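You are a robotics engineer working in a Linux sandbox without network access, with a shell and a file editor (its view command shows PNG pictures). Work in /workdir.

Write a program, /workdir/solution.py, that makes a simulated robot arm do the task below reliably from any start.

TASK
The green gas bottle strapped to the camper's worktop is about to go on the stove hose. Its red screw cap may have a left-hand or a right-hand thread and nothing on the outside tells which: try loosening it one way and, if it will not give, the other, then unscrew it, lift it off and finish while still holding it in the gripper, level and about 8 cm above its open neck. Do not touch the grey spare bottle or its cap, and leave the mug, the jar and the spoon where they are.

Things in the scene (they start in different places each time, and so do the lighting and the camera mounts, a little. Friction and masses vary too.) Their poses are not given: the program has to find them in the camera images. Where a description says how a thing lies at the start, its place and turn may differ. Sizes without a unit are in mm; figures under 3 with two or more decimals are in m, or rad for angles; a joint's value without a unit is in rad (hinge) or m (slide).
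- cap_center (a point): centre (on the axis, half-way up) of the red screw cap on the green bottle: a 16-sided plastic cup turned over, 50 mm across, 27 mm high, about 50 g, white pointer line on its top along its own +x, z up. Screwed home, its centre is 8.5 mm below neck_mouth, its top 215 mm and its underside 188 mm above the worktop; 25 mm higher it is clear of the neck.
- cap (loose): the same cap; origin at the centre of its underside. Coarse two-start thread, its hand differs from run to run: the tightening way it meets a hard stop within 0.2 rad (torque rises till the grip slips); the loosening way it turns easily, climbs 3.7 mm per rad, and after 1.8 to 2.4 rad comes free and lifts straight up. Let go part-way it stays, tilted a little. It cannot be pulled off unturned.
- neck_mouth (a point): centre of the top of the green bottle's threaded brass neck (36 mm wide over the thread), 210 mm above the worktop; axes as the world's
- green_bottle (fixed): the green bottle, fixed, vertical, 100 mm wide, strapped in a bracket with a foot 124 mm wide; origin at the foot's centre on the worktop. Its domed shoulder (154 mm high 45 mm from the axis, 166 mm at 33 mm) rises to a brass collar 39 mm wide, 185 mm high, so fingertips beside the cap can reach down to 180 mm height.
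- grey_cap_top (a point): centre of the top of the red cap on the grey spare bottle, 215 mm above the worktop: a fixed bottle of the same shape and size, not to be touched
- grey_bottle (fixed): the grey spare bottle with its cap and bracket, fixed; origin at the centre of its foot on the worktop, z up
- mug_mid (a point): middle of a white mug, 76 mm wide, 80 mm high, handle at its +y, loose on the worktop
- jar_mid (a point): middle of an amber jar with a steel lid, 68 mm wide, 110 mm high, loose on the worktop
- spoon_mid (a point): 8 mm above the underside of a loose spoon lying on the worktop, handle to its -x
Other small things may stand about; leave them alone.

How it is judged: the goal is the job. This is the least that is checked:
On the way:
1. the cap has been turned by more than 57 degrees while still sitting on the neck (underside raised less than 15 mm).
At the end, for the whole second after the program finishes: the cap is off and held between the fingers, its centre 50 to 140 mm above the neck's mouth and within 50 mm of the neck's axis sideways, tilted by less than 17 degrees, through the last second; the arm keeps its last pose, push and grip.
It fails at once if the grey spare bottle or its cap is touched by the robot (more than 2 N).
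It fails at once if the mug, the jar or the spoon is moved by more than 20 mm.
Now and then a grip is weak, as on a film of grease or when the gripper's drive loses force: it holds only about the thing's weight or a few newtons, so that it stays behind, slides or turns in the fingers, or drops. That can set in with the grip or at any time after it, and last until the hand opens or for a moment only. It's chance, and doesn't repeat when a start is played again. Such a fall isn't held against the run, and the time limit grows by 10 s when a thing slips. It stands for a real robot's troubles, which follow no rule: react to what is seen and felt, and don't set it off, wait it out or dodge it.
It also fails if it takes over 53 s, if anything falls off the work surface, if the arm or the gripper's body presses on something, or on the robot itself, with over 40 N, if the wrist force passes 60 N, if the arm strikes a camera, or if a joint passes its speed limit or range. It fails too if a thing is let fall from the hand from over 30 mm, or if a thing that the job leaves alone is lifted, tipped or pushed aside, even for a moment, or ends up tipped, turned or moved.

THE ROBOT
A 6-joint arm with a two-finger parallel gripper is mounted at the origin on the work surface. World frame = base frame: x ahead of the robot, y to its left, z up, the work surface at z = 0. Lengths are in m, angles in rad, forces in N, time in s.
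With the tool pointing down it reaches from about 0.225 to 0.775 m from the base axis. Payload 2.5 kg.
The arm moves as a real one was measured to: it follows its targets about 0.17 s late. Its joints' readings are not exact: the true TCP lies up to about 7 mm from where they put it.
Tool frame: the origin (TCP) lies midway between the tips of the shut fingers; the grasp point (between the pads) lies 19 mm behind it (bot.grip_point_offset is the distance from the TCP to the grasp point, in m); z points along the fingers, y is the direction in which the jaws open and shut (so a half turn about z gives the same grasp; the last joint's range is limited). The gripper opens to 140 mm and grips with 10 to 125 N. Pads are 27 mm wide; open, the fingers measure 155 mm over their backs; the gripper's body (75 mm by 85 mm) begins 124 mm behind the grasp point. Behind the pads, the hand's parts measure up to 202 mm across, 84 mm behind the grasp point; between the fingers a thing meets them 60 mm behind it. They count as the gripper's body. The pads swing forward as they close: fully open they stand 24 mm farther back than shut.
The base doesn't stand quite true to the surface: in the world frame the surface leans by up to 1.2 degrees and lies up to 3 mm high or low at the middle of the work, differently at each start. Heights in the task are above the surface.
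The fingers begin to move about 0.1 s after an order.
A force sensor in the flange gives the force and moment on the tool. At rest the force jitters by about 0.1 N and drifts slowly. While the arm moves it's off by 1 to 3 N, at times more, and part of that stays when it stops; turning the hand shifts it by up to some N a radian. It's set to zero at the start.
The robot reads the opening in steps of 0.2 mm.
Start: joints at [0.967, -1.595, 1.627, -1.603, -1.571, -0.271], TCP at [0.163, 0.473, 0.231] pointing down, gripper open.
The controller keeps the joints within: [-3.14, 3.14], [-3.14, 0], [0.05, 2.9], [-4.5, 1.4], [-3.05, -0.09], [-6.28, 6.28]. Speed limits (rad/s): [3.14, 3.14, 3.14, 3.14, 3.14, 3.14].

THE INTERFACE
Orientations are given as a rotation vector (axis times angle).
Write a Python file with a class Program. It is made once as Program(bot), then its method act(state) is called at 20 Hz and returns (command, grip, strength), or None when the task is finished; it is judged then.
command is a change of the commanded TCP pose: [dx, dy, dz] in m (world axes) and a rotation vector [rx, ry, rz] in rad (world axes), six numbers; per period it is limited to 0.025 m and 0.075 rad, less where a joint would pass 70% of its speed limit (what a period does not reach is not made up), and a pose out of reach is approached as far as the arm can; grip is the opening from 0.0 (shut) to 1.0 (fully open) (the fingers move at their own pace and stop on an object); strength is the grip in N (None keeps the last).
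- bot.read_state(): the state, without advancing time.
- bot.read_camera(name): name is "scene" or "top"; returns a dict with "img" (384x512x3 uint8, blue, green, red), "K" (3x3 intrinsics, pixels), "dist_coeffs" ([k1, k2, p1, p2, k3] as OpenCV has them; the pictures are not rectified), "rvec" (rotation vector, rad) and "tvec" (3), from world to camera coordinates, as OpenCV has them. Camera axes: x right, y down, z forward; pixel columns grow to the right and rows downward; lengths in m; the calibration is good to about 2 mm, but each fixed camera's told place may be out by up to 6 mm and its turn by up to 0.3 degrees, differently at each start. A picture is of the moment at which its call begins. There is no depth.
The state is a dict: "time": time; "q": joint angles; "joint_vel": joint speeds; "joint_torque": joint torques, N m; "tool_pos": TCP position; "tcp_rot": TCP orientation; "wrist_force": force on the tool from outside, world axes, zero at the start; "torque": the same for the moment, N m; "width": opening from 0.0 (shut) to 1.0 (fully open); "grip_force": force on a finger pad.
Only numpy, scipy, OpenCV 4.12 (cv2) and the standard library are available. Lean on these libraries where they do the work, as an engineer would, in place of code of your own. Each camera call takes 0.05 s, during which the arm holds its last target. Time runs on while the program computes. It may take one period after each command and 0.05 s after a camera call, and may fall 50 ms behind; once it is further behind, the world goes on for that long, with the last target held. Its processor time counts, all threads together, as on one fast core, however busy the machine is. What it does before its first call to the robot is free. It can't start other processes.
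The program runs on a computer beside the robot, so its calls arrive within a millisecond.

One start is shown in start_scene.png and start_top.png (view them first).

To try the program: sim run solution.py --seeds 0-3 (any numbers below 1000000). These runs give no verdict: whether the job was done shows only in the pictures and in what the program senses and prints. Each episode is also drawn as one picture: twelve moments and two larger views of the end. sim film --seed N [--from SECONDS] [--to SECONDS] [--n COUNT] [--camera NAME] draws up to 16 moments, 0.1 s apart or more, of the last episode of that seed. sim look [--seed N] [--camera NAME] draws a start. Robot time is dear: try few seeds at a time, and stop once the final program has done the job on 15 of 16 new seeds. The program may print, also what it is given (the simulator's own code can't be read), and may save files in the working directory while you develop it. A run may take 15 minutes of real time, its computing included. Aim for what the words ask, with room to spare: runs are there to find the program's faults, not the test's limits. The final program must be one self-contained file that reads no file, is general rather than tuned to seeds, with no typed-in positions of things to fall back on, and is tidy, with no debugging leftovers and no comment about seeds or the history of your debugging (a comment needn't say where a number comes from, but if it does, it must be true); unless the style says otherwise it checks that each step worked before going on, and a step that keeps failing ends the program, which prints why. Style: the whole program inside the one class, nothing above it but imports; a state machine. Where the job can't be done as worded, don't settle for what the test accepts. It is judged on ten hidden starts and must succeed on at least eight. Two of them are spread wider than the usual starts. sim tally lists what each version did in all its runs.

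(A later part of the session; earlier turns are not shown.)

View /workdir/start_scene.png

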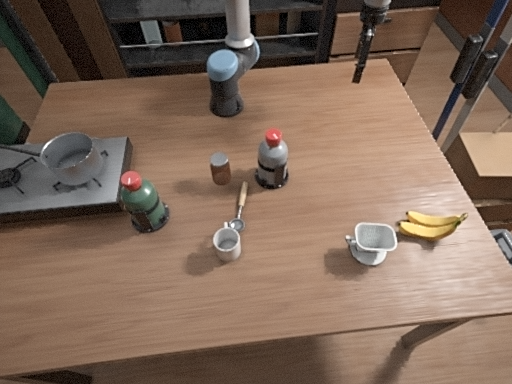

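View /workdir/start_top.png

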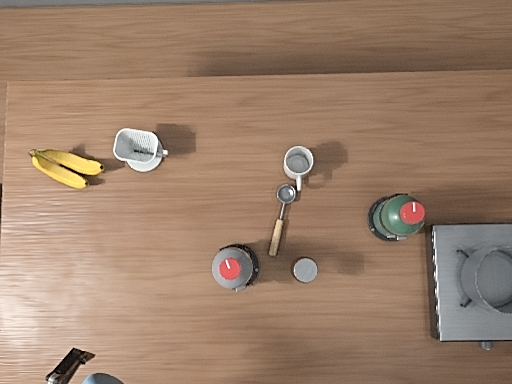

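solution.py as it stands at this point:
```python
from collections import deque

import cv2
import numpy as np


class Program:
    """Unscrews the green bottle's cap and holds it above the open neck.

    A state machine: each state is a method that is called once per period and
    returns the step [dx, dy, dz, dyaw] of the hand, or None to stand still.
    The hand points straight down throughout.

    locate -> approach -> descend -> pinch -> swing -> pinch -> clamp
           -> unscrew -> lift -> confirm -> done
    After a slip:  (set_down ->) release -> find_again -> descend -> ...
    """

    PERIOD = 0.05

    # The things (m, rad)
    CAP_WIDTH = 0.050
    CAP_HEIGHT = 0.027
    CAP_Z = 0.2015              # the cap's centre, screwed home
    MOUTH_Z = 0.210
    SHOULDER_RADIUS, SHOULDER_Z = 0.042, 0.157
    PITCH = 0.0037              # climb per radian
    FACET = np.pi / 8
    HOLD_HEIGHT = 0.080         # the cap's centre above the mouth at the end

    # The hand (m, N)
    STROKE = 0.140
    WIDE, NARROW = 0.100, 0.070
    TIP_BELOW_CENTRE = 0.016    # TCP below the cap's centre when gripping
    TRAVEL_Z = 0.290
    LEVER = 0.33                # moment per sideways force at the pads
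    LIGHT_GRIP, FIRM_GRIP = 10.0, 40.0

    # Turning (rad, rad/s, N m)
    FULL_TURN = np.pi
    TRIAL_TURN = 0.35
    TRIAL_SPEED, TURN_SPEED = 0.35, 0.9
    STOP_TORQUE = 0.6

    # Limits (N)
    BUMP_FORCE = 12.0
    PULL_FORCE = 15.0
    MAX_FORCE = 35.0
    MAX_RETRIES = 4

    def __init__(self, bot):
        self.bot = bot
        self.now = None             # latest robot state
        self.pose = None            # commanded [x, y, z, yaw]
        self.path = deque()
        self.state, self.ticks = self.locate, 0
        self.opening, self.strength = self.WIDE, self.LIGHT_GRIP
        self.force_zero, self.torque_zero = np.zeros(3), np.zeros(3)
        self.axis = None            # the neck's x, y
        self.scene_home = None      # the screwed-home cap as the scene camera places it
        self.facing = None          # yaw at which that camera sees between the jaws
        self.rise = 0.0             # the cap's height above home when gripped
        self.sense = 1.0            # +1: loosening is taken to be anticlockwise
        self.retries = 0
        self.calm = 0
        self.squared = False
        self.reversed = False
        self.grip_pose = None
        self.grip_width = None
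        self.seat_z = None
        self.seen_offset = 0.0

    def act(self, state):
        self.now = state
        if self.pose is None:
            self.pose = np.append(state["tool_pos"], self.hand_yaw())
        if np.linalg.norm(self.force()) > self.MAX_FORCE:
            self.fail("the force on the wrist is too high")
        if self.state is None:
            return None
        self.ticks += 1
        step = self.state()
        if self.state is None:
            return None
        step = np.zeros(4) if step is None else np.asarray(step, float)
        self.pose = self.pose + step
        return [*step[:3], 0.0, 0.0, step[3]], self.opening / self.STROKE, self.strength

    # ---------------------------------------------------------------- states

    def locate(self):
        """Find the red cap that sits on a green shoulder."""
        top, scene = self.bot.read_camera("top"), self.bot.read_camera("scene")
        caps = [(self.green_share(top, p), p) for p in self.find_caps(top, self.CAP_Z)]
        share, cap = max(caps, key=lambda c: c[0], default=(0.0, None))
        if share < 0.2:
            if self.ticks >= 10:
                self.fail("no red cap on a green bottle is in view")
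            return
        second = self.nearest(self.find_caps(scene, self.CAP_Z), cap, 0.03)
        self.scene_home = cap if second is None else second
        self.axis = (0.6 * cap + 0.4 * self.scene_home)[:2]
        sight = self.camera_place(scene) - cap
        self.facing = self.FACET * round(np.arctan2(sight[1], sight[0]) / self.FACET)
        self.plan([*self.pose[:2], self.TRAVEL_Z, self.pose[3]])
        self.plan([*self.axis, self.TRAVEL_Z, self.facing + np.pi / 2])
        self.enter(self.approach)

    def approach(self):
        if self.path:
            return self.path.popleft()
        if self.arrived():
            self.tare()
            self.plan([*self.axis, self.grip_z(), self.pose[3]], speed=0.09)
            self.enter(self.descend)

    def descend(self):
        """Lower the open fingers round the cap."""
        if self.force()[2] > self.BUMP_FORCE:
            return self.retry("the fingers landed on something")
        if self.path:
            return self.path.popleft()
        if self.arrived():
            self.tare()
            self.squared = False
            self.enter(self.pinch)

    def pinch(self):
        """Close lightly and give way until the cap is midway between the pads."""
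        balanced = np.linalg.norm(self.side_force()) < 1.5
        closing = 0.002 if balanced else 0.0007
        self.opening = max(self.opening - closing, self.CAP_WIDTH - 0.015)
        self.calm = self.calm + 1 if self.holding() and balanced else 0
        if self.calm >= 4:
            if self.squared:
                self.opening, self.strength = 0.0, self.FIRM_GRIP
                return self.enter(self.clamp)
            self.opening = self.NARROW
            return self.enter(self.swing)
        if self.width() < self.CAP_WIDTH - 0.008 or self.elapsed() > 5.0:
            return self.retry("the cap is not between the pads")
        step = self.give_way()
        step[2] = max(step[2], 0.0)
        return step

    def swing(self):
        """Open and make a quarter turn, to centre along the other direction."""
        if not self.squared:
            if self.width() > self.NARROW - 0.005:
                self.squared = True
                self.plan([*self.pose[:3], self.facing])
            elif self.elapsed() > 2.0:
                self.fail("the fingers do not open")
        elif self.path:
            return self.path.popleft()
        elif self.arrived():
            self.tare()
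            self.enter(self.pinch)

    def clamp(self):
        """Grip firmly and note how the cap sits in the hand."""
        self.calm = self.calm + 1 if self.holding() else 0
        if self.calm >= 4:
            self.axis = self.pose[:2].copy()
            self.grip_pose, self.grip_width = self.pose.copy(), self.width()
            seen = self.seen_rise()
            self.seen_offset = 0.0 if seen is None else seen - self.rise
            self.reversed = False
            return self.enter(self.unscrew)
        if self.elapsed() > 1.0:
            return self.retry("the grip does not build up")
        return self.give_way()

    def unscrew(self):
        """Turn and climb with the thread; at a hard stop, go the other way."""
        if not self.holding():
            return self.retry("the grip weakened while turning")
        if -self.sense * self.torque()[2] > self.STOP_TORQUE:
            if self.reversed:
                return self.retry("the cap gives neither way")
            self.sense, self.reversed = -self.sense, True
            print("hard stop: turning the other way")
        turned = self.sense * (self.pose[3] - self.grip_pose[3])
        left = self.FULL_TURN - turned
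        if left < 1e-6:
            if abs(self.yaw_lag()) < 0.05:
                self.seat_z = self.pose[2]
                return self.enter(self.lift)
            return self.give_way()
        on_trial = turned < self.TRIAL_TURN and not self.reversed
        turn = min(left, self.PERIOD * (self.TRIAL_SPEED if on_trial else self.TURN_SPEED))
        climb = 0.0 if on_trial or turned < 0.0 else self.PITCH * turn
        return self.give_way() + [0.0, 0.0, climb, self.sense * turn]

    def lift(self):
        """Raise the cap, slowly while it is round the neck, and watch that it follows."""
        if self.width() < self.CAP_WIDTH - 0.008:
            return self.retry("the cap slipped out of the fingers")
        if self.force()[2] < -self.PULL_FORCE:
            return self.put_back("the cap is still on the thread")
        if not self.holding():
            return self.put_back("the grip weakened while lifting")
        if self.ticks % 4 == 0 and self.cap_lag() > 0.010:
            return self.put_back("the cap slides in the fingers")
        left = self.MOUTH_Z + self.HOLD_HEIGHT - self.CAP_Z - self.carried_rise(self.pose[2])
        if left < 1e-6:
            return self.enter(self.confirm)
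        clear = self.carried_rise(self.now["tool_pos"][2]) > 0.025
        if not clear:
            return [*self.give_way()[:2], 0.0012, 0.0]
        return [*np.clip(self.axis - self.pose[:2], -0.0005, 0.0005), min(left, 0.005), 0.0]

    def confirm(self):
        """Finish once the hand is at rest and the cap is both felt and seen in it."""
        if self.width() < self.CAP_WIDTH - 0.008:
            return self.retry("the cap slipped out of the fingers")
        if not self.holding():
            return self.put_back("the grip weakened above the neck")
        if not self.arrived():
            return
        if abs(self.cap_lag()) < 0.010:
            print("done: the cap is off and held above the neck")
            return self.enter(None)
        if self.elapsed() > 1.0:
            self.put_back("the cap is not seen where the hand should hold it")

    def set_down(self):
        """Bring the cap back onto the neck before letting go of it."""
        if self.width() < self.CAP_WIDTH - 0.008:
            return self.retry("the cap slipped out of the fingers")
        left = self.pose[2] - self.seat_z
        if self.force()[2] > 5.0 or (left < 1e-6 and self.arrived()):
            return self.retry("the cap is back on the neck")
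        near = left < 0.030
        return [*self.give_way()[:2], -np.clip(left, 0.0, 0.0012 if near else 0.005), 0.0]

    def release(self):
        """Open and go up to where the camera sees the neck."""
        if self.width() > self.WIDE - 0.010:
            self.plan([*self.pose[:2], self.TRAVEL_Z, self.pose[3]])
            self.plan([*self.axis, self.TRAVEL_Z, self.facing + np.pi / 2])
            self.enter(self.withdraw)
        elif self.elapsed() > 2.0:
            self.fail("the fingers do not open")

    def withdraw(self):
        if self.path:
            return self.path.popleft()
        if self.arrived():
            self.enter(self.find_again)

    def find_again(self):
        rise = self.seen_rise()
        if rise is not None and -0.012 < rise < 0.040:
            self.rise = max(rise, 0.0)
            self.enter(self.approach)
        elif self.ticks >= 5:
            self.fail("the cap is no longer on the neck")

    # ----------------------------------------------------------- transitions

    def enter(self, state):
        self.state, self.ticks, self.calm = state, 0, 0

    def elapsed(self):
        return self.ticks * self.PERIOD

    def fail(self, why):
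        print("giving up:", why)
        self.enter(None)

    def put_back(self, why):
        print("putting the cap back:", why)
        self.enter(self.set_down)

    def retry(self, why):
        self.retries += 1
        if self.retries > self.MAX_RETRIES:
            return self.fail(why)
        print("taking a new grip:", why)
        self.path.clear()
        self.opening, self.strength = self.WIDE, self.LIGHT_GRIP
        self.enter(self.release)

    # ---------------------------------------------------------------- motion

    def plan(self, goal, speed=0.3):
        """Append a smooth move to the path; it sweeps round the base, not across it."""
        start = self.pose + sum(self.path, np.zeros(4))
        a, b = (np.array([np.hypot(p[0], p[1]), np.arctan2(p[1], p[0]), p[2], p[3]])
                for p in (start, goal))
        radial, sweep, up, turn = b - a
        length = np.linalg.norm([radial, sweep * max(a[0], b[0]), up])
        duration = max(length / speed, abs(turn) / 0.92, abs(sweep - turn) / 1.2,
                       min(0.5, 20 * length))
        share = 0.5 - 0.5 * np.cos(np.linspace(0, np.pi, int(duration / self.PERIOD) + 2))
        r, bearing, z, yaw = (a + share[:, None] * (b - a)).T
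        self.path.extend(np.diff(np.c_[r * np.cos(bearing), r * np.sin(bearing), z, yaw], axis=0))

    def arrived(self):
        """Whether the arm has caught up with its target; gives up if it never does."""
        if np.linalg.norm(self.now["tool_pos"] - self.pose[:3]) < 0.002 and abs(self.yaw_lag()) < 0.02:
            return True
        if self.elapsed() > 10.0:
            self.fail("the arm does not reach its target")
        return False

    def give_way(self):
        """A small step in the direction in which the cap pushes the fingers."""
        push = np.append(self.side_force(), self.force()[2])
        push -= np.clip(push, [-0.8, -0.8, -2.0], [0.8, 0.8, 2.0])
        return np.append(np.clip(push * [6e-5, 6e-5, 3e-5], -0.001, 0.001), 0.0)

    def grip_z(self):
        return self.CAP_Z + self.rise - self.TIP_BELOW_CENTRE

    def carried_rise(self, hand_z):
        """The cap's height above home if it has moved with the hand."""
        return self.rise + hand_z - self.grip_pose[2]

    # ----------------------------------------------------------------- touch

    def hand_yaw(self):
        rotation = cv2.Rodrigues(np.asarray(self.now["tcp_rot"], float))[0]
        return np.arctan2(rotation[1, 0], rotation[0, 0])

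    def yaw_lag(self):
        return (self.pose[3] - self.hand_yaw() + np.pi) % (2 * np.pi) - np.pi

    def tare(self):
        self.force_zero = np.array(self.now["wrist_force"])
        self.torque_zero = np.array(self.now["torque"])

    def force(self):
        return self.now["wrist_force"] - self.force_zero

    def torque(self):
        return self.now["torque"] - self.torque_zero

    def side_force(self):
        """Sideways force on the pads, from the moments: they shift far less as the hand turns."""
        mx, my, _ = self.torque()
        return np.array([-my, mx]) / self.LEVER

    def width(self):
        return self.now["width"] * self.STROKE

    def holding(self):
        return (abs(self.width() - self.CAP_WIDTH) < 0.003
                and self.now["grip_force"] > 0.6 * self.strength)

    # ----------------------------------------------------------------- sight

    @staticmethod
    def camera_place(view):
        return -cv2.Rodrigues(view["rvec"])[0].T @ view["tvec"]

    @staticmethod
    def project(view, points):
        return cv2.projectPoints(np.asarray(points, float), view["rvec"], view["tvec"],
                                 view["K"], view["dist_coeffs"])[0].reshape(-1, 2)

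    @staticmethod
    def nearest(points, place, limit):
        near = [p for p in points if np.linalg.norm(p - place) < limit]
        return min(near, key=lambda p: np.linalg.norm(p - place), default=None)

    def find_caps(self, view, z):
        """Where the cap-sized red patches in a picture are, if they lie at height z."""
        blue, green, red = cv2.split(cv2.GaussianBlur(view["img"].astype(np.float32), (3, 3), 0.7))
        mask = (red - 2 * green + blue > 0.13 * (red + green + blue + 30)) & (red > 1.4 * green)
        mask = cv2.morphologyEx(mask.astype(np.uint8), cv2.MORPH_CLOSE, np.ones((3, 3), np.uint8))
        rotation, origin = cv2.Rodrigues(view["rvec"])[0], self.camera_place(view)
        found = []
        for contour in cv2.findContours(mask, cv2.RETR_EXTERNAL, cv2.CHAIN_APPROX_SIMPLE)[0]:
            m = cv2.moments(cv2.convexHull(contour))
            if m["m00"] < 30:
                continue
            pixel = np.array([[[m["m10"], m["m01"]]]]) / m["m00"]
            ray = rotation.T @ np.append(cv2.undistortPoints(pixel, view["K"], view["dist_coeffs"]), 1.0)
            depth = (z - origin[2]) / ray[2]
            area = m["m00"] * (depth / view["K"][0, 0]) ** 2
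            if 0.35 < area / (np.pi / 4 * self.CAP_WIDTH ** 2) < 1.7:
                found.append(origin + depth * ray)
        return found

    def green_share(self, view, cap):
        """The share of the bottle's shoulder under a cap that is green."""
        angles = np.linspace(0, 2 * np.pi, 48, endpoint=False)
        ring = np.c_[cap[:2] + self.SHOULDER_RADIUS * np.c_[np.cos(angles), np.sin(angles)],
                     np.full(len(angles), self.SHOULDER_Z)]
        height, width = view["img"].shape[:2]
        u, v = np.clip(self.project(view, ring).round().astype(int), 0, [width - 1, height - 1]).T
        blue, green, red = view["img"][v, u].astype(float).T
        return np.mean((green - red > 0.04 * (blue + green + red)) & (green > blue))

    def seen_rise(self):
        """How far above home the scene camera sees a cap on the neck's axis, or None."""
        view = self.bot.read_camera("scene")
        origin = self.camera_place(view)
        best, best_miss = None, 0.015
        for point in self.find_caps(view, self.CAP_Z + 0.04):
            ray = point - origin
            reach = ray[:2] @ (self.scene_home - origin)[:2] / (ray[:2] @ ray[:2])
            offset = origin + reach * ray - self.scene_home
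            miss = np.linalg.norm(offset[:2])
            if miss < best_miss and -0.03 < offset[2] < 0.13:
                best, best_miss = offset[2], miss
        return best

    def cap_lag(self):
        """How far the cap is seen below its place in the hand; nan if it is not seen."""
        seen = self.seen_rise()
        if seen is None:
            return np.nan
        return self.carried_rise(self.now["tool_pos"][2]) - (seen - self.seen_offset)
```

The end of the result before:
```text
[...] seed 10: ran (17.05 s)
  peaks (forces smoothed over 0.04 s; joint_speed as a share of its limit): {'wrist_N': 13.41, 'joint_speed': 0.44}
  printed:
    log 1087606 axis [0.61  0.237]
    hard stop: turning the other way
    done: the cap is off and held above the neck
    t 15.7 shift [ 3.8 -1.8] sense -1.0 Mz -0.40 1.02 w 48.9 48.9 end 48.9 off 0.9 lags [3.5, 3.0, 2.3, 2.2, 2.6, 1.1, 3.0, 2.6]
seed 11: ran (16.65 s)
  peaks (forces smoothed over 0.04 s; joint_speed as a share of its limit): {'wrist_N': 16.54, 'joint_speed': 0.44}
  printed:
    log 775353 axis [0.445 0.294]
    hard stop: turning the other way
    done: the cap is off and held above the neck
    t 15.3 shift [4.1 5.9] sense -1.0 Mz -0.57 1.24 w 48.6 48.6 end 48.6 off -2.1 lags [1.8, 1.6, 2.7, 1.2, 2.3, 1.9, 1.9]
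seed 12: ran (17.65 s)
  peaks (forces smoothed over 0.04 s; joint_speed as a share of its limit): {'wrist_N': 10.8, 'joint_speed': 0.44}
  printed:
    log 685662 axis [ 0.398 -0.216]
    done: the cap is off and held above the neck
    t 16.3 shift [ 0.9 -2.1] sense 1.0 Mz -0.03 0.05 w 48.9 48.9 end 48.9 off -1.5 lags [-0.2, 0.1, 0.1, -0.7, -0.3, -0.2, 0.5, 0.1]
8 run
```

```bash
cd /workdir; cat > show.py <<'E'
import pickle,numpy as np,sys
np.set_printoptions(precision=2,suppress=True,linewidth=200)
L,I=pickle.load(open('logs/%s.pkl'%sys.argv[1],'rb'))
for l in [l for l in L if float(sys.argv[2])<=l['time']<=float(sys.argv[3])][::int(sys.argv[4])]:print('%.2f'%l['time'],l['tag'],'%.2f'%l['yaw'],l['wrist_force'],l['torque'],'w%.1f g%.1f'%(l['width']*140,l['grip_force']),l['tool_pos']*1e3)
E
python3 show.py 378900 8.3 10.2 1; echo; python3 show.py 656177 5 13.8 4
```

```text
8.30 pinch 0.00 [ 1.61 -3.46 -0.02] [-0.13 -0.05  0.14] w62.1 g0.0 [486.54 128.01 186.7 ]
8.35 pinch 0.00 [ 1.62 -3.6   0.1 ] [-0.12 -0.06  0.13] w60.0 g0.0 [486.54 128.01 186.69]
8.40 pinch 0.00 [ 1.99 -3.42  0.3 ] [-0.13 -0.05  0.12] w58.1 g0.0 [486.53 128.01 186.69]
8.45 pinch 0.00 [ 1.86 -3.43  0.25] [-0.13 -0.05  0.13] w56.1 g0.0 [486.54 128.01 186.7 ]
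8.50 pinch 0.00 [ 1.64 -3.23 -0.09] [-0.1  -0.05  0.12] w54.0 g0.1 [486.53 128.02 186.7 ]
8.55 pinch 0.00 [ 1.59 -2.99  0.28] [ 0.09 -0.06  0.13] w52.0 g0.3 [486.55 128.06 186.69]
8.60 pinch 0.00 [ 1.76 -0.45  1.68] [ 0.82 -0.06  0.12] w50.3 g9.2 [486.62 128.39 186.82]
8.65 pinch 0.00 [ 1.99 -0.26  1.67] [ 0.83 -0.11  0.11] w50.3 g9.9 [486.61 128.4  186.82]
8.70 pinch 0.00 [ 2.12 -0.73  1.91] [ 0.77 -0.1   0.12] w50.3 g9.9 [486.62 128.42 186.83]
8.75 pinch 0.00 [ 1.84 -1.17  1.94] [ 0.66 -0.09  0.1 ] w50.3 g9.9 [486.61 128.44 186.83]
8.80 pinch 0.00 [ 1.8  -1.32  1.67] [ 0.48 -0.08  0.11] w50.3 g9.9 [486.62 128.46 186.84]
8.85 pinch 0.00 [ 1.81 -2.    2.  ] [ 0.34 -0.06  0.11] w50.3 g9.9 [486.62 128.5  186.83]
8.90 pinch 0.00 [ 1.73 -2.77  1.92] [ 0.17 -0.06  0.11] w50.3 g9.9 [486.62 128.52 186.83]
8.95 pinch 0.00 [ 1.79 -2.42  1.86] [ 0.09 -0.04  0.12] w50.3 g9.9 [486.62 128.54 186.83]
9.00 pinch 0.00 [ 1.76 -2.76  1.76] [ 0.03 -0.03  0.11] w50.3 g9.9 [486.63 128.57 186.84]
9.05 clamp 0.00 [ 1.65 -3.19  4.14] [0.03 0.01 0.12] w48.9 g39.6 [486.73 128.6  187.02]
9.10 clamp 0.00 [ 1.71 -3.27  4.36] [0.02 0.05 0.12] w48.9 g39.6 [486.74 128.61 187.03]
9.15 clamp 0.00 [ 1.57 -3.16  3.9 ] [0.   0.01 0.13] w48.9 g39.6 [486.73 128.61 187.03]
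9.20 clamp 0.00 [ 1.7  -3.13  3.39] [-0.01 -0.04  0.12] w48.9 g39.6 [486.73 128.6  187.04]
9.30 unscrew 0.02 [ 1.82 -3.36  2.59] [ 0.   -0.16  0.11] w48.9 g39.5 [486.73 128.61 187.06]
9.35 unscrew 0.03 [ 2.52 -3.21  2.27] [-0.01 -0.18  0.12] w48.9 g39.5 [486.73 128.61 187.06]
9.40 unscrew 0.05 [ 2.44 -3.26  2.39] [ 0.1  -0.16  0.12] w48.9 g39.5 [486.72 128.63 187.05]
9.45 unscrew 0.07 [ 2.29 -2.39  2.11] [ 0.24 -0.13  0.09] w48.9 g39.5 [486.71 128.66 187.07]
9.50 unscrew 0.09 [ 2.23 -2.16  2.42] [ 0.51 -0.11  0.08] w48.9 g39.5 [486.7  128.74 187.06]
9.55 unscrew 0.10 [ 1.73 -0.45  2.63] [ 0.78 -0.06  0.07] w48.9 g39.6 [486.68 128.84 187.06]
9.60 unscrew 0.12 [2.1  0.26 2.64] [ 1.1  -0.    0.05] w48.9 g39.6 [486.65 128.98 187.03]
9.65 unscrew 0.14 [1.75 1.5  2.5 ] [1.39 0.05 0.03] w48.9 g39.6 [486.64 129.14 187.06]
9.70 unscrew 0.16 [1.67 1.46 2.46] [ 1.46  0.1  -0.04] w48.9 g39.6 [486.6  129.32 187.05]
9.75 unscrew 0.17 [1.16 0.43 2.54] [ 1.23  0.13 -0.25] w48.9 g39.5 [486.59 129.42 187.04]
9.80 unscrew 0.13 [ 1.48 -0.14  3.3 ] [ 0.95  0.18 -0.52] w48.9 g39.5 [486.6  129.48 187.06]
9.85 unscrew 0.08 [ 1.89 -2.76  1.65] [-0.08 -0.1   0.11] w48.9 g31.9 [486.58 129.31 186.99]
9.90 unscrew 0.08 [ 1.65 -2.51 -0.49] [-0.11 -0.06  0.11] w49.2 g19.8 [486.6  129.39 186.96]
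9.95 release 0.08 [ 1.83 -3.17 -0.29] [-0.11 -0.07  0.12] w49.4 g14.9 [486.54 129.52 186.89]
10.00 release 0.08 [ 1.86 -2.84 -0.14] [-0.1  -0.07  0.11] w49.4 g14.2 [486.54 129.62 186.89]
10.05 release 0.08 [ 2.16 -2.89  0.38] [-0.11 -0.04  0.1 ] w59.3 g0.0 [486.54 129.68 186.89]
10.10 release 0.08 [ 1.72 -2.77  0.56] [-0.11 -0.04  0.11] w71.8 g0.0 [486.53 129.71 186.87]
10.15 release 0.08 [ 2.   -3.03  0.47] [-0.12 -0.06  0.12] w84.3 g0.0 [486.53 129.73 186.87]
10.20 release 0.08 [ 1.83 -3.26  0.59] [-0.13 -0.04  0.11] w96.8 g0.0 [486.55 129.73 186.88]

5.00 pinch 1.96 [-0.03  1.55 -0.56] [-0.04  0.   -0.01] w100.0 g0.0 [ 455.35 -195.98  186.58]
5.20 pinch 1.96 [-0.66  1.63  0.28] [-0.04  0.   -0.01] w96.1 g0.0 [ 455.39 -196.01  185.6 ]
5.40 pinch 1.96 [-0.25  1.59 -0.12] [-0.05 -0.01 -0.02] w88.1 g0.0 [ 455.4  -196.01  185.52]
5.60 pinch 1.96 [-0.33  1.79  0.03] [-0.04 -0.01 -0.02] w80.0 g0.0 [ 455.39 -196.01  185.51]
5.80 pinch 1.96 [-0.2   1.72  0.06] [-0.05 -0.   -0.01] w72.0 g0.0 [ 455.39 -196.01  185.51]
6.00 pinch 1.96 [-0.67  1.51  0.16] [-0.04  0.01 -0.02] w64.1 g0.0 [ 455.41 -196.    185.52]
6.20 pinch 1.96 [-0.41  1.61 -0.12] [-0.04  0.01 -0.02] w56.1 g0.0 [ 455.41 -196.01  185.51]
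6.40 pinch 1.96 [-0.27  1.77  0.87] [-0.01  0.03 -0.  ] w50.4 g9.9 [ 455.44 -196.04  185.6 ]
6.60 swing 1.96 [-0.49  1.42  1.  ] [-0.02  0.02 -0.01] w50.4 g9.9 [ 455.43 -196.03  185.58]
6.80 swing 1.95 [-0.28  1.59 -0.09] [-0.04 -0.   -0.01] w69.9 g0.0 [ 455.4  -196.    185.51]
7.00 swing 1.85 [-0.77  1.43  0.04] [-0.04 -0.01 -0.02] w69.9 g0.0 [ 455.4 -196.   185.5]
7.20 swing 1.67 [ 0.26  0.99 -0.26] [-0.04  0.   -0.01] w69.9 g0.0 [ 455.41 -196.01  185.52]
7.40 swing 1.42 [-0.05  0.79  0.12] [-0.04  0.   -0.01] w69.9 g0.0 [ 455.41 -196.    185.51]
7.60 swing 1.14 [-0.33  0.42 -0.14] [-0.04 -0.   -0.02] w69.9 g0.0 [ 455.4  -196.01  185.51]
7.80 swing 0.87 [-0.08  0.01 -0.62] [-0.04 -0.    0.01] w69.9 g0.0 [ 455.4 -196.   185.5]
8.00 swing 0.64 [-0.52 -0.77 -0.19] [-0.03 -0.01  0.03] w69.9 g0.0 [ 455.41 -196.01  185.51]
8.20 swing 0.47 [-0.6  -1.65 -0.55] [-0.03 -0.01  0.02] w69.9 g0.0 [ 455.4 -196.   185.5]
8.40 swing 0.40 [-1.04 -1.25 -0.51] [-0.02 -0.01  0.03] w69.9 g0.0 [ 455.4  -196.02  185.5 ]
8.60 swing 0.39 [-1.31 -1.23  0.19] [-0.03 -0.01  0.03] w69.9 g0.0 [ 455.41 -196.01  185.51]
8.80 pinch 0.39 [-1.45 -1.63  0.08] [-0.02 -0.    0.03] w68.1 g0.0 [ 455.39 -196.01  185.5 ]
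9.00 pinch 0.39 [-1.25 -1.38  0.25] [-0.02 -0.01  0.04] w60.0 g0.0 [ 455.4  -196.01  185.52]
9.20 pinch 0.39 [ 0.41 -7.11  0.08] [-1.85 -0.54  0.03] w52.2 g2.9 [ 455.61 -196.73  185.8 ]
9.40 pinch 0.39 [-0.08 -6.26  2.97] [-1.55 -0.39  0.02] w50.3 g10.1 [ 455.79 -197.44  185.97]
9.60 pinch 0.39 [-1.22 -1.64  0.39] [ 0.   -0.02  0.04] w49.8 g5.0 [ 455.72 -197.72  185.59]
9.80 pinch 0.39 [-1.21 -1.5   0.29] [ 0.03 -0.    0.05] w49.8 g4.9 [ 455.75 -197.94  185.59]
10.00 pinch 0.39 [-1.26 -1.45  0.37] [ 0.04 -0.    0.03] w49.8 g4.9 [ 455.76 -197.97  185.6 ]
10.20 pinch 0.39 [-1.49 -1.54  0.48] [ 0.03 -0.    0.04] w49.8 g4.9 [ 455.75 -197.97  185.61]
10.40 pinch 0.39 [-1.44 -1.44 -0.03] [ 0.02 -0.01  0.04] w49.8 g4.9 [ 455.76 -197.98  185.6 ]
10.60 pinch 0.39 [-1.37 -1.48  0.29] [ 0.03 -0.01  0.04] w49.8 g4.7 [ 455.75 -197.98  185.59]
10.80 pinch 0.39 [-1.18 -1.34 -0.03] [ 0.04 -0.01  0.04] w49.8 g4.7 [ 455.76 -197.97  185.59]
11.00 pinch 0.39 [-1.18 -1.66  0.3 ] [ 0.03 -0.    0.04] w49.8 g4.7 [ 455.76 -197.98  185.6 ]
11.20 pinch 0.39 [-0.92 -1.77  0.12] [ 0.04 -0.02  0.04] w49.8 g4.7 [ 455.76 -197.97  185.59]
11.40 pinch 0.39 [-1.44 -1.5   0.18] [ 0.03 -0.    0.04] w49.8 g4.7 [ 455.76 -197.98  185.61]
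11.60 pinch 0.39 [-1.58 -1.52 -0.01] [ 0.03 -0.02  0.04] w49.8 g4.7 [ 455.75 -197.97  185.6 ]
11.80 pinch 0.39 [-1.56 -1.5   0.07] [ 0.04 -0.    0.04] w49.8 g4.7 [ 455.75 -197.98  185.6 ]
12.00 pinch 0.39 [-1.46 -1.71  0.17] [ 0.04 -0.01  0.05] w49.8 g4.7 [ 455.76 -197.98  185.6 ]
12.20 pinch 0.39 [-1.5 -1.5  0.2] [ 0.03 -0.01  0.03] w49.8 g4.7 [ 455.76 -197.97  185.6 ]
12.40 pinch 0.39 [-1.29 -1.66  0.22] [ 0.03 -0.    0.04] w49.8 g4.7 [ 455.76 -197.98  185.6 ]
12.60 pinch 0.39 [-1.36 -1.68 -0.08] [ 0.04 -0.01  0.04] w49.8 g4.7 [ 455.76 -197.98  185.6 ]
12.80 pinch 0.39 [-1.63 -1.52  0.16] [ 0.03 -0.01  0.06] w49.8 g4.7 [ 455.75 -197.97  185.59]
13.00 pinch 0.39 [-1.66 -1.65  0.11] [ 0.03 -0.01  0.05] w49.8 g4.7 [ 455.75 -197.97  185.59]
13.20 pinch 0.39 [-1.36 -1.38  0.42] [ 0.04 -0.01  0.04] w49.8 g4.7 [ 455.75 -197.97  185.6 ]
13.40 pinch 0.39 [-1.51 -1.63  0.13] [ 0.03 -0.01  0.05] w49.8 g4.7 [ 455.75 -197.98  185.59]
13.60 pinch 0.39 [-1.47 -1.68  0.42] [ 0.03 -0.02  0.05] w49.8 g4.7 [ 455.75 -197.98  185.6 ]
13.80 release 0.39 [-1.5  -1.65  0.4 ] [-0.02 -0.    0.03] w59.7 g0.0 [ 455.74 -197.97  185.58]
```

```bash
cd /workdir; python3 - <<'E'
s=open('solution.py').read()
def rep(a,b):
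    global s
    assert s.count(a)==1,a
    s=s.replace(a,b)
rep("""        if self.width() < self.CAP_WIDTH - 0.008 or self.elapsed() > 5.0:
            return self.retry("the cap is not between the pads")
""","""        if self.empty() or self.elapsed() > 5.0:
            return self.retry("the cap is not between the pads")
        squeezing = self.opening < self.CAP_WIDTH - 0.014
        self.weak = self.weak + 1 if squeezing and balanced and not self.holding() else 0
        if self.weak >= 6:
            return self.retry("the pinch does not take hold")
""")
s=s.replace("if self.width() < self.CAP_WIDTH - 0.008:","if self.empty():")
rep("    def holding(self):","""    def empty(self):
        return self.width() < self.CAP_WIDTH - 0.008

    def holding(self):""")
rep("        self.calm = 0\n","        self.calm = self.weak = 0   # periods in a row with a sound / a weak grip\n")
rep("self.state, self.ticks, self.calm = state, 0, 0","self.state = state\n        self.ticks = self.calm = self.weak = 0")
rep("""        if -self.sense * self.torque()""","""        self.grip_width = min(self.grip_width, self.width())
        if self.width() > self.grip_width + 0.0007:     # a corner is passing under the pads
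            return self.retry("the cap turns in the fingers")
        if -self.sense * self.torque()""")
rep("""            self.plan([*self.pose[:2], self.TRAVEL_Z, self.pose[3]])
            self.plan([*self.axis, self.TRAVEL_Z, self.facing + np.pi / 2])
            self.enter(self.withdraw)""","""            behind = self.axis - 0.07 * np.array([np.cos(self.facing), np.sin(self.facing)])
            yaw = self.facing + np.copysign(np.pi / 2, self.pose[3] - self.facing)
            self.plan([*self.pose[:2], self.TRAVEL_Z, self.pose[3]])
            self.plan([*behind, self.TRAVEL_Z, yaw])
            self.enter(self.withdraw)""")
rep("""            self.rise = max(rise, 0.0)
""","""            self.rise = max(rise, 0.0)
            self.plan([*self.axis, *self.pose[2:]])
""")
open('solution.py','w').write(s)
E
cat > drop.txt <<'E'
    dropped=False
    def inject(s,st,r):
        if s.retries==0 and not s.dropped and s.state.__name__ in('lift','confirm') and s.carried_rise(st['tool_pos'][2])>[.04,.06,.078][s.key%3]:
            s.dropped=st['time']; print('INJECT drop at',round(s.carried_rise(st['tool_pos'][2]),3),st['time'])
        if s.dropped and st['time']-s.dropped<.2: return r[0],.053/.14,r[2]
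        return r
E
cat solution.py wrap.txt drop.txt > dev_drop.py; sim run dev_drop.py --seeds 1-4
```

```text
seed 1: ran (21.1 s)
  peaks (forces smoothed over 0.04 s; joint_speed as a share of its limit): {'wrist_N': 13.76, 'joint_speed': 0.47}
  printed:
    log 396594 axis [ 0.494 -0.219]
    hard stop: turning the other way
    INJECT drop at 0.044 15.95
    putting the cap back: the grip weakened while lifting
    taking a new grip: the cap slipped out of the fingers
       16.40 set_down->release rise 0.0
       16.85 release->withdraw rise 0.0
       19.30 withdraw->find_again rise 0.0
    giving up: the cap is no longer on the neck
       19.75 find_again->end rise 0.0
    t 19.8 shift [ 1.  -3.1] sense -1.0 Mz -0.49 1.17 w 48.7 48.7 end 100.0 off -0.9 lags [-0.2, 0.5, -0.2, 0.3, 0.8]
seed 2: ran (16.45 s)
  peaks (forces smoothed over 0.04 s; joint_speed as a share of its limit): {'wrist_N': 11.62, 'joint_speed': 0.44}
  printed:
    log 883739 axis [0.497 0.254]
    hard stop: turning the other way
    INJECT drop at 0.083 15.0
    done: the cap is off and held above the neck
    t 15.1 shift [ 2.2 -1.2] sense -1.0 Mz -0.43 1.07 w 48.9 48.9 end 48.9 off -0.4 lags [0.9, 1.4, 1.3, 2.3, 2.3, 2.0, 2.9, 2.6]
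seed 3: ran (42.6 s)
  peaks (forces smoothed over 0.04 s; joint_speed as a share of its limit): {'wrist_N': 5.3, 'joint_speed': 0.44}
  printed:
    log 484707 axis [ 0.504 -0.281]
    INJECT drop at 0.043 15.95
    putting the cap back: the grip weakened while lifting
    taking a new grip: the cap slipped out of the fingers
       16.40 set_down->release rise 0.0
       16.85 release->withdraw rise 0.0
       19.30 withdraw->find_again rise 0.0
       19.35 find_again->approach rise 5.7
       20.20 approach->descend rise 5.7
       21.50 descend->pinch rise 5.7
    taking a new grip: the pinch does not take hold
       23.55 pinch->release rise 5.7
       23.85 release->withdraw rise 5.7
       25.20 withdraw->find_again rise 5.7
       25.25 find_again->approach rise 5.4
       26.10 approach->descend rise 5.4
       27.40 descend->pinch rise 5.4
    taking a new grip: the pinch does not take hold
       29.45 pinch->release rise 5.4
       29.75 release->withdraw rise 5.4
       31.10 withdraw->find_again rise 5.4
       31.15 find_again->approach rise 5.4
       32.00 approach->descend rise 5.4
       33.30 descend->pinch rise 5.4
    taking a new grip: the pinch does not take hold
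       35.35 pinch->release rise 5.4
       35.65 release->withdraw rise 5.4
       37.00 withdraw->find_again rise 5.4
       37.05 find_again->approach rise 4.9
       37.90 approach->descend rise 4.9
       39.25 descend->pinch rise 4.9
    giving up: the pinch does not take hold
       41.30 pinch->end rise 4.9
    t 41.3 shift [0.  0.1] sense 1.0 Mz -0.05 0.01 w 48.6 48.6 end 53.0 off -3.8 lags [1.2, 0.7, 1.6, 1.2, 2.1]
seed 4: ran (21.25 s)
  peaks (forces smoothed over 0.04 s; joint_speed as a share of its limit): {'wrist_N': 14.26, 'joint_speed': 0.44}
  printed:
    log 673746 axis [0.61  0.198]
    hard stop: turning the other way
    INJECT drop at 0.048 16.15
    putting the cap back: the grip weakened while lifting
    taking a new grip: the cap slipped out of the fingers
       16.55 set_down->release rise 0.0
       17.00 release->withdraw rise 0.0
       19.45 withdraw->find_again rise 0.0
    giving up: the cap is no longer on the neck
       19.90 find_again->end rise 0.0
    t 19.9 shift [6.5 0.2] sense -1.0 Mz -0.56 1.25 w 48.9 48.9 end 100.0 off -1.5 lags [-2.0, -2.3, -3.3, -4.1, -1.3]
seed 1 drawn, picture: /workdir/pics/film_24_1.png
seed 2 drawn, picture: /workdir/pics/film_24_2.png
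seed 3 drawn, picture: /workdir/pics/film_24_3.png
seed 4 drawn, picture: /workdir/pics/film_24_4.png
4 run
```

```bash
cd /workdir; python3 show.py 484707 22.6 23.6 2; python3 show.py 396594 15.8 16.6 1; sim film --seed 1 --from 17.1 --to 18.6 --n 12 ; python3 - <<'E'
import pickle,cv2,numpy as np
o=[]
for k in (396594,484707,673746):
    L,I=pickle.load(open('logs/%d.pkl'%k,'rb'));p=[l for l in L if l['grip_force']>5][0]['p']-[0,0,.06]
    c=I[-1][2];u=cv2.projectPoints(p,c['rvec'],c['tvec'],c['K'],c['dist_coeffs'])[0].ravel().round()
    o.append(cv2.resize(cv2.getRectSubPix(c['img'],(161,161),tuple(u)),None,fx=4,fy=4,interpolation=2))
cv2.imwrite('m0.png',np.hstack(o))
E
```

View /workdir/m0.png

View /workdir/pics/film_24_1.png

```text
22.60 pinch 1.96 [-0.85  0.14  0.22] [-0.03  0.01 -0.  ] w62.1 g0.0 [ 504.03 -280.97  191.22]
22.70 pinch 1.96 [-0.96  0.33  0.07] [-0.02  0.01  0.01] w58.1 g0.0 [ 504.04 -280.97  191.22]
22.80 pinch 1.96 [-3.81 -0.09  2.32] [-0.12  1.11 -0.01] w54.0 g1.5 [ 503.78 -281.08  191.25]
22.90 pinch 1.96 [-4.25  0.03  2.95] [-0.17  1.17 -0.  ] w53.0 g9.7 [ 503.68 -281.19  191.38]
23.00 pinch 1.96 [-2.93 -0.73  1.82] [-0.35  0.72 -0.  ] w53.0 g9.8 [ 503.57 -281.23  191.41]
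23.10 pinch 1.96 [-1.9  -0.59  1.36] [-0.39  0.34  0.01] w53.0 g9.9 [ 503.46 -281.2   191.44]
23.20 pinch 1.96 [-0.93 -0.38  0.81] [-0.29  0.16 -0.  ] w53.0 g9.9 [ 503.35 -281.18  191.47]
23.30 pinch 1.96 [-0.53 -0.44  0.85] [-0.24  0.1   0.01] w53.0 g9.9 [ 503.32 -281.16  191.45]
23.40 pinch 1.96 [-0.63 -0.18  0.93] [-0.23  0.09  0.  ] w53.0 g9.9 [ 503.3  -281.16  191.46]
23.50 pinch 1.96 [-0.55 -0.42  0.74] [-0.23  0.08 -0.  ] w53.0 g9.9 [ 503.29 -281.17  191.46]
23.60 release 1.96 [-0.72 -0.26  1.01] [-0.23  0.08 -0.  ] w53.0 g9.9 [ 503.29 -281.16  191.44]
15.80 lift -2.75 [-1.27  7.24 -1.97] [ 0.   -0.01 -0.11] w48.7 g40.0 [ 495.95 -221.46  218.35]
15.85 lift -2.75 [-1.58  7.31 -0.82] [-0.01 -0.   -0.13] w48.7 g40.0 [ 495.67 -221.65  221.95]
15.95 lift -2.75 [-1.46  6.84 -0.18] [-0.01  0.01 -0.12] w48.7 g40.0 [ 495.25 -221.97  230.04]
16.00 lift -2.75 [-1.42  6.62 -1.03] [ 0.01  0.01 -0.12] w48.7 g40.0 [ 495.05 -221.97  233.34]
16.05 lift -2.75 [-1.62  7.25 -1.39] [ 0.    0.01 -0.12] w48.7 g40.0 [ 494.9  -221.94  237.01]
16.10 lift -2.75 [-1.65  6.85 -0.43] [-0.    0.   -0.12] w52.8 g0.0 [ 494.87 -221.99  241.25]
16.15 set_down -2.75 [-1.42  7.36 -0.11] [ 0.01 -0.   -0.12] w53.0 g0.0 [ 494.89 -222.02  245.82]
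16.20 set_down -2.75 [-2.12  7.37  0.97] [ 0.01  0.01 -0.11] w53.0 g0.0 [ 494.97 -222.12  249.83]
16.25 set_down -2.75 [-1.6   7.31  1.15] [ 0.    0.01 -0.13] w53.0 g0.0 [ 495.07 -222.2   251.76]
16.30 set_down -2.75 [-1.57  7.67  0.85] [-0.01  0.02 -0.12] w53.0 g0.0 [ 495.07 -222.2   251.08]
16.35 set_down -2.75 [-1.76  6.87  0.61] [-0.    0.01 -0.12] w43.1 g0.0 [ 495.   -222.15  248.52]
16.40 set_down -2.75 [-1.4   7.17  0.51] [-0.01  0.01 -0.12] w30.6 g0.0 [ 494.96 -222.11  244.89]
16.45 release -2.75 [-1.22  7.47 -0.04] [-0.    0.01 -0.12] w18.1 g0.0 [ 494.92 -222.1   240.66]
16.50 release -2.75 [-1.63  7.11 -0.64] [ 0.01  0.02 -0.12] w5.6 g0.0 [ 494.8  -221.98  236.78]
16.55 release -2.75 [-1.88  7.48 -0.54] [ 0.    0.02 -0.13] w15.6 g0.0 [ 494.73 -221.94  234.21]
16.60 release -2.75 [-1.53  7.32 -0.12] [ 0.    0.01 -0.13] w28.0 g0.0 [ 494.75 -221.96  232.77]
picture: /workdir/pics/part_0_1.png
```

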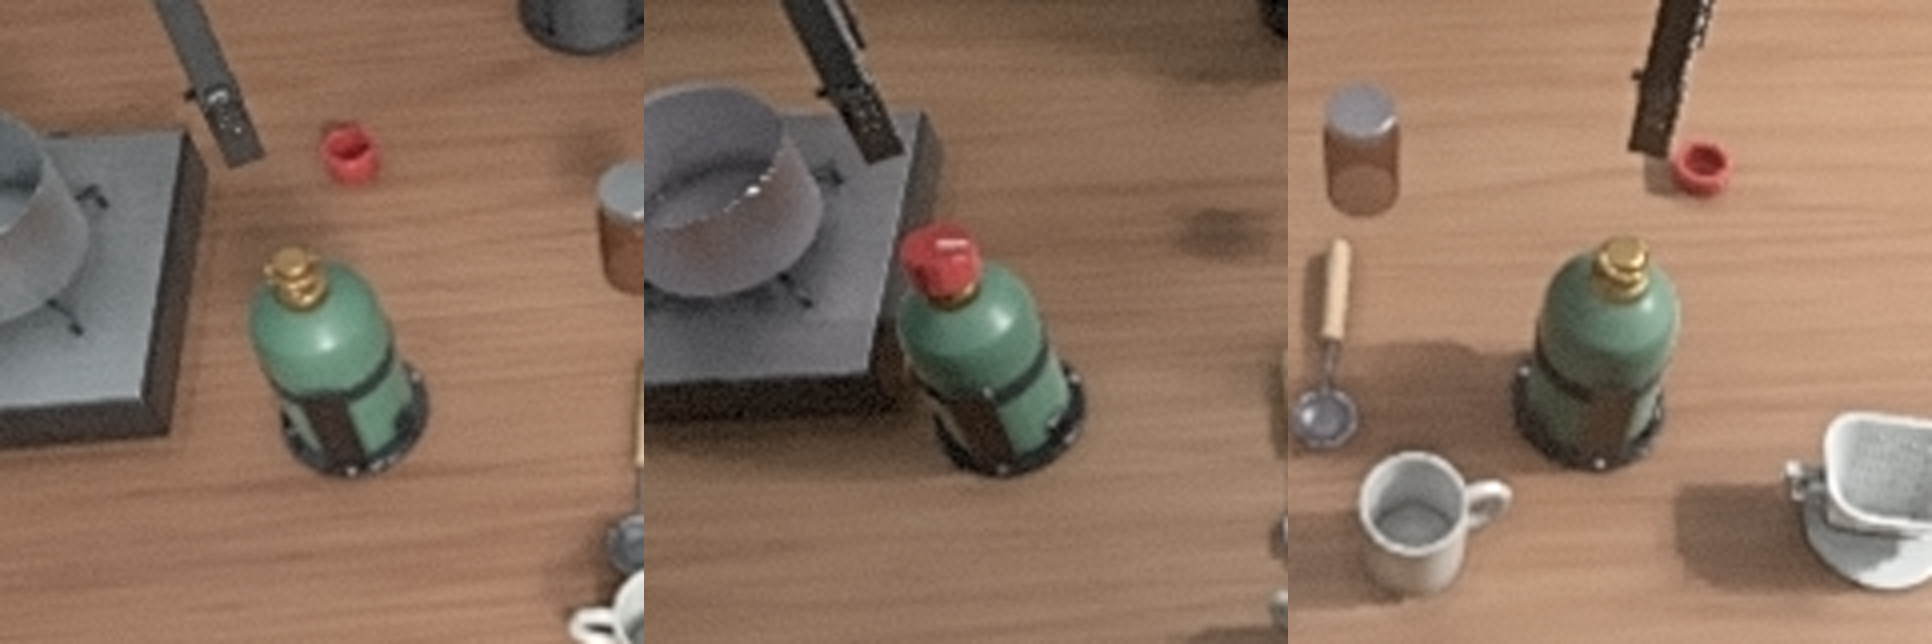

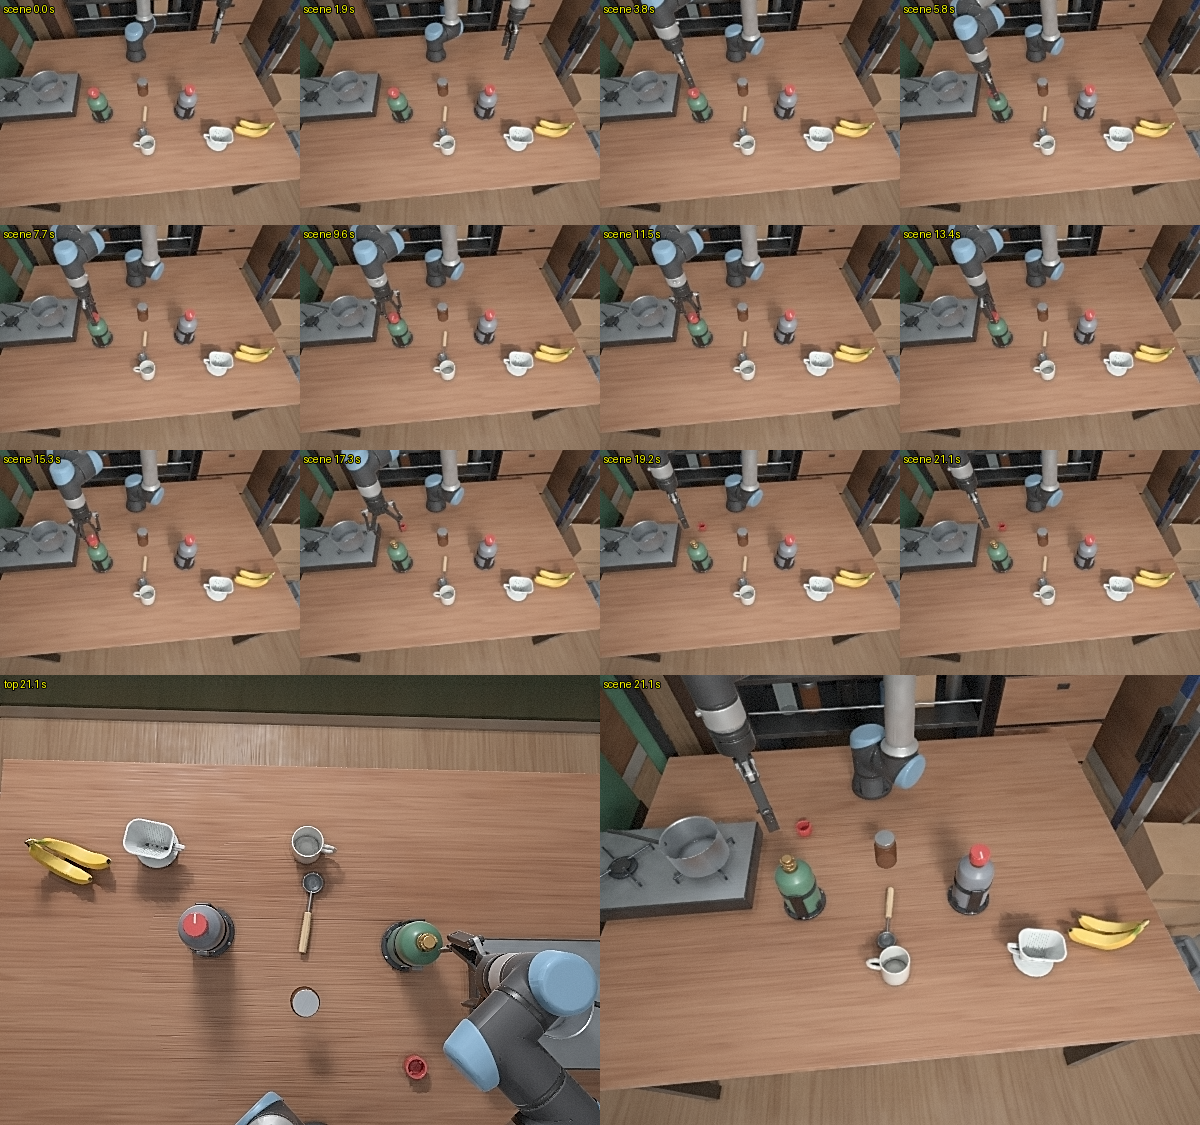

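```bash
cd /workdir; sim film --seed 4 --from 16.1 --to 17.2 --n 12; sim tally
```

```text
picture: /workdir/pics/part_1_4.png
version 1, dump.py: 1 runs, on seeds 0; peak wrist force 0 N, highest fall 0 mm, largest shift of a thing to be left alone 0 mm
version 2, dump.py: 6 runs, on seeds 1-6; peak wrist force 0 N, highest fall 0 mm, largest shift of a thing to be left alone 0 mm
version 3, exp.py: 1 runs, on seeds 0; peak wrist force 13 N, highest fall 0 mm, largest shift of a thing to be left alone 0 mm
version 4, dev.py: 4 runs, on seeds 1-4; peak wrist force 20 N, highest fall 0 mm, largest shift of a thing to be left alone 0 mm
version 5, dev.py: 8 runs, on seeds 5-12; peak wrist force 16 N, highest fall 0 mm, largest shift of a thing to be left alone 0 mm
version 6, dev_drop.py: 4 runs, on seeds 1-4; peak wrist force 14 N, highest fall 178 mm, largest shift of a thing to be left alone 0 mm
The program as it stands hasn't run.
```

View /workdir/pics/part_1_4.png

```bash
cd /workdir; python3 show.py 673746 16.1 16.9 1; sim film --seed 4 --from 16.2 --to 16.7 --n 6
```

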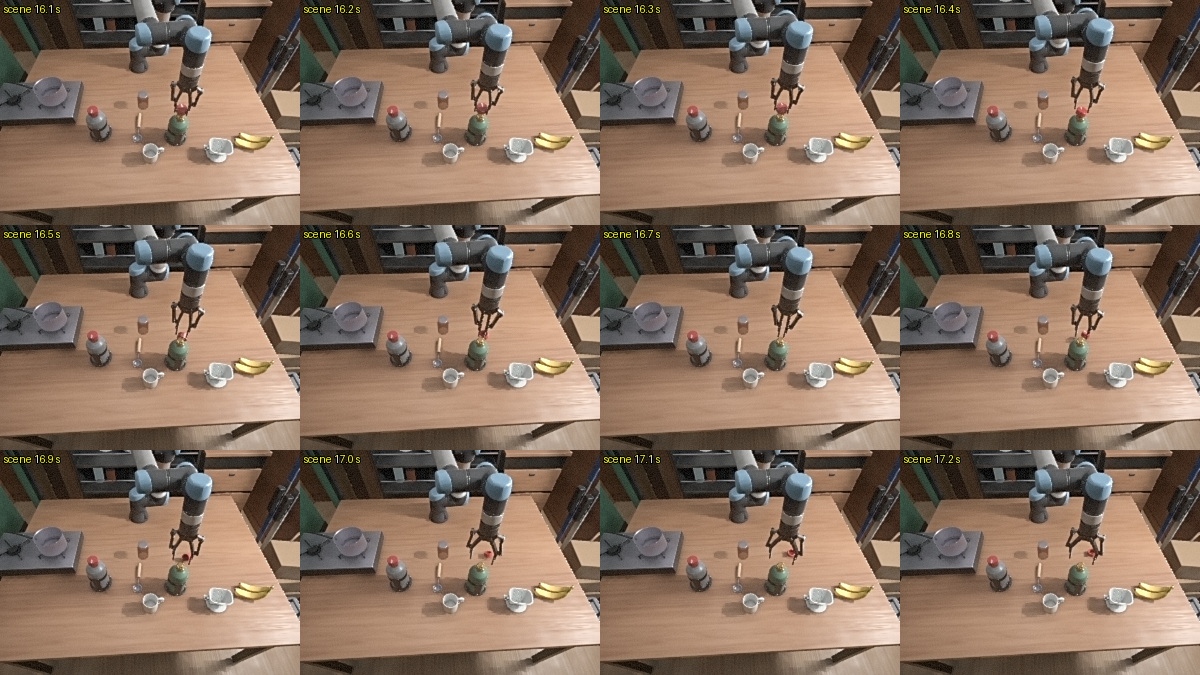

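```text
16.15 lift -3.53 [ 3.58 -1.    0.32] [-0.05 -0.13 -0.03] w48.9 g39.7 [617.2  197.86 234.77]
16.20 lift -3.53 [ 3.47 -0.69 -1.45] [-0.05 -0.12 -0.02] w48.9 g39.7 [617.06 197.85 238.12]
16.25 lift -3.53 [ 3.31 -1.05 -1.31] [-0.04 -0.12 -0.01] w48.9 g39.7 [616.94 197.83 241.79]
16.30 lift -3.53 [ 3.92 -1.2  -0.61] [-0.05 -0.12 -0.02] w52.8 g0.0 [616.93 197.83 246.02]
16.35 set_down -3.53 [ 3.79 -0.87 -0.38] [-0.03 -0.12 -0.03] w53.0 g0.0 [616.96 197.83 250.61]
16.40 set_down -3.53 [ 4.26 -0.65  1.36] [-0.04 -0.14 -0.01] w53.0 g0.0 [617.07 197.83 254.66]
16.45 set_down -3.53 [ 4.17 -0.5   1.43] [-0.03 -0.14 -0.01] w53.0 g0.0 [617.2  197.84 256.66]
16.50 set_down -3.53 [ 4.31 -0.32  0.99] [-0.05 -0.12 -0.02] w43.1 g0.0 [617.18 197.84 255.94]
16.55 set_down -3.53 [ 3.99 -1.33  0.58] [-0.03 -0.14 -0.01] w30.6 g0.0 [617.11 197.84 253.38]
16.60 release -3.53 [ 4.5  -1.59  0.07] [-0.05 -0.13 -0.01] w18.1 g0.0 [617.06 197.83 249.77]
16.65 release -3.53 [ 4.63 -0.81 -0.76] [-0.04 -0.14 -0.02] w5.6 g0.0 [616.9  197.82 246.21]
16.70 release -3.53 [ 4.56 -1.01 -0.29] [-0.04 -0.13 -0.02] w15.6 g0.0 [616.81 197.81 243.77]
16.75 release -3.53 [ 4.01 -1.01  0.03] [-0.04 -0.13 -0.02] w28.0 g0.0 [616.82 197.82 242.42]
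16.80 release -3.53 [ 4.11 -0.97  0.09] [-0.04 -0.14 -0.02] w40.5 g0.0 [616.85 197.81 241.68]
16.85 release -3.53 [ 4.1  -1.07  0.22] [-0.03 -0.13 -0.02] w53.0 g0.0 [616.85 197.82 241.23]
16.90 release -3.53 [ 3.9  -1.2   0.24] [-0.05 -0.12 -0.02] w65.5 g0.0 [616.87 197.81 241.01]
picture: /workdir/pics/part_2_4.png
```

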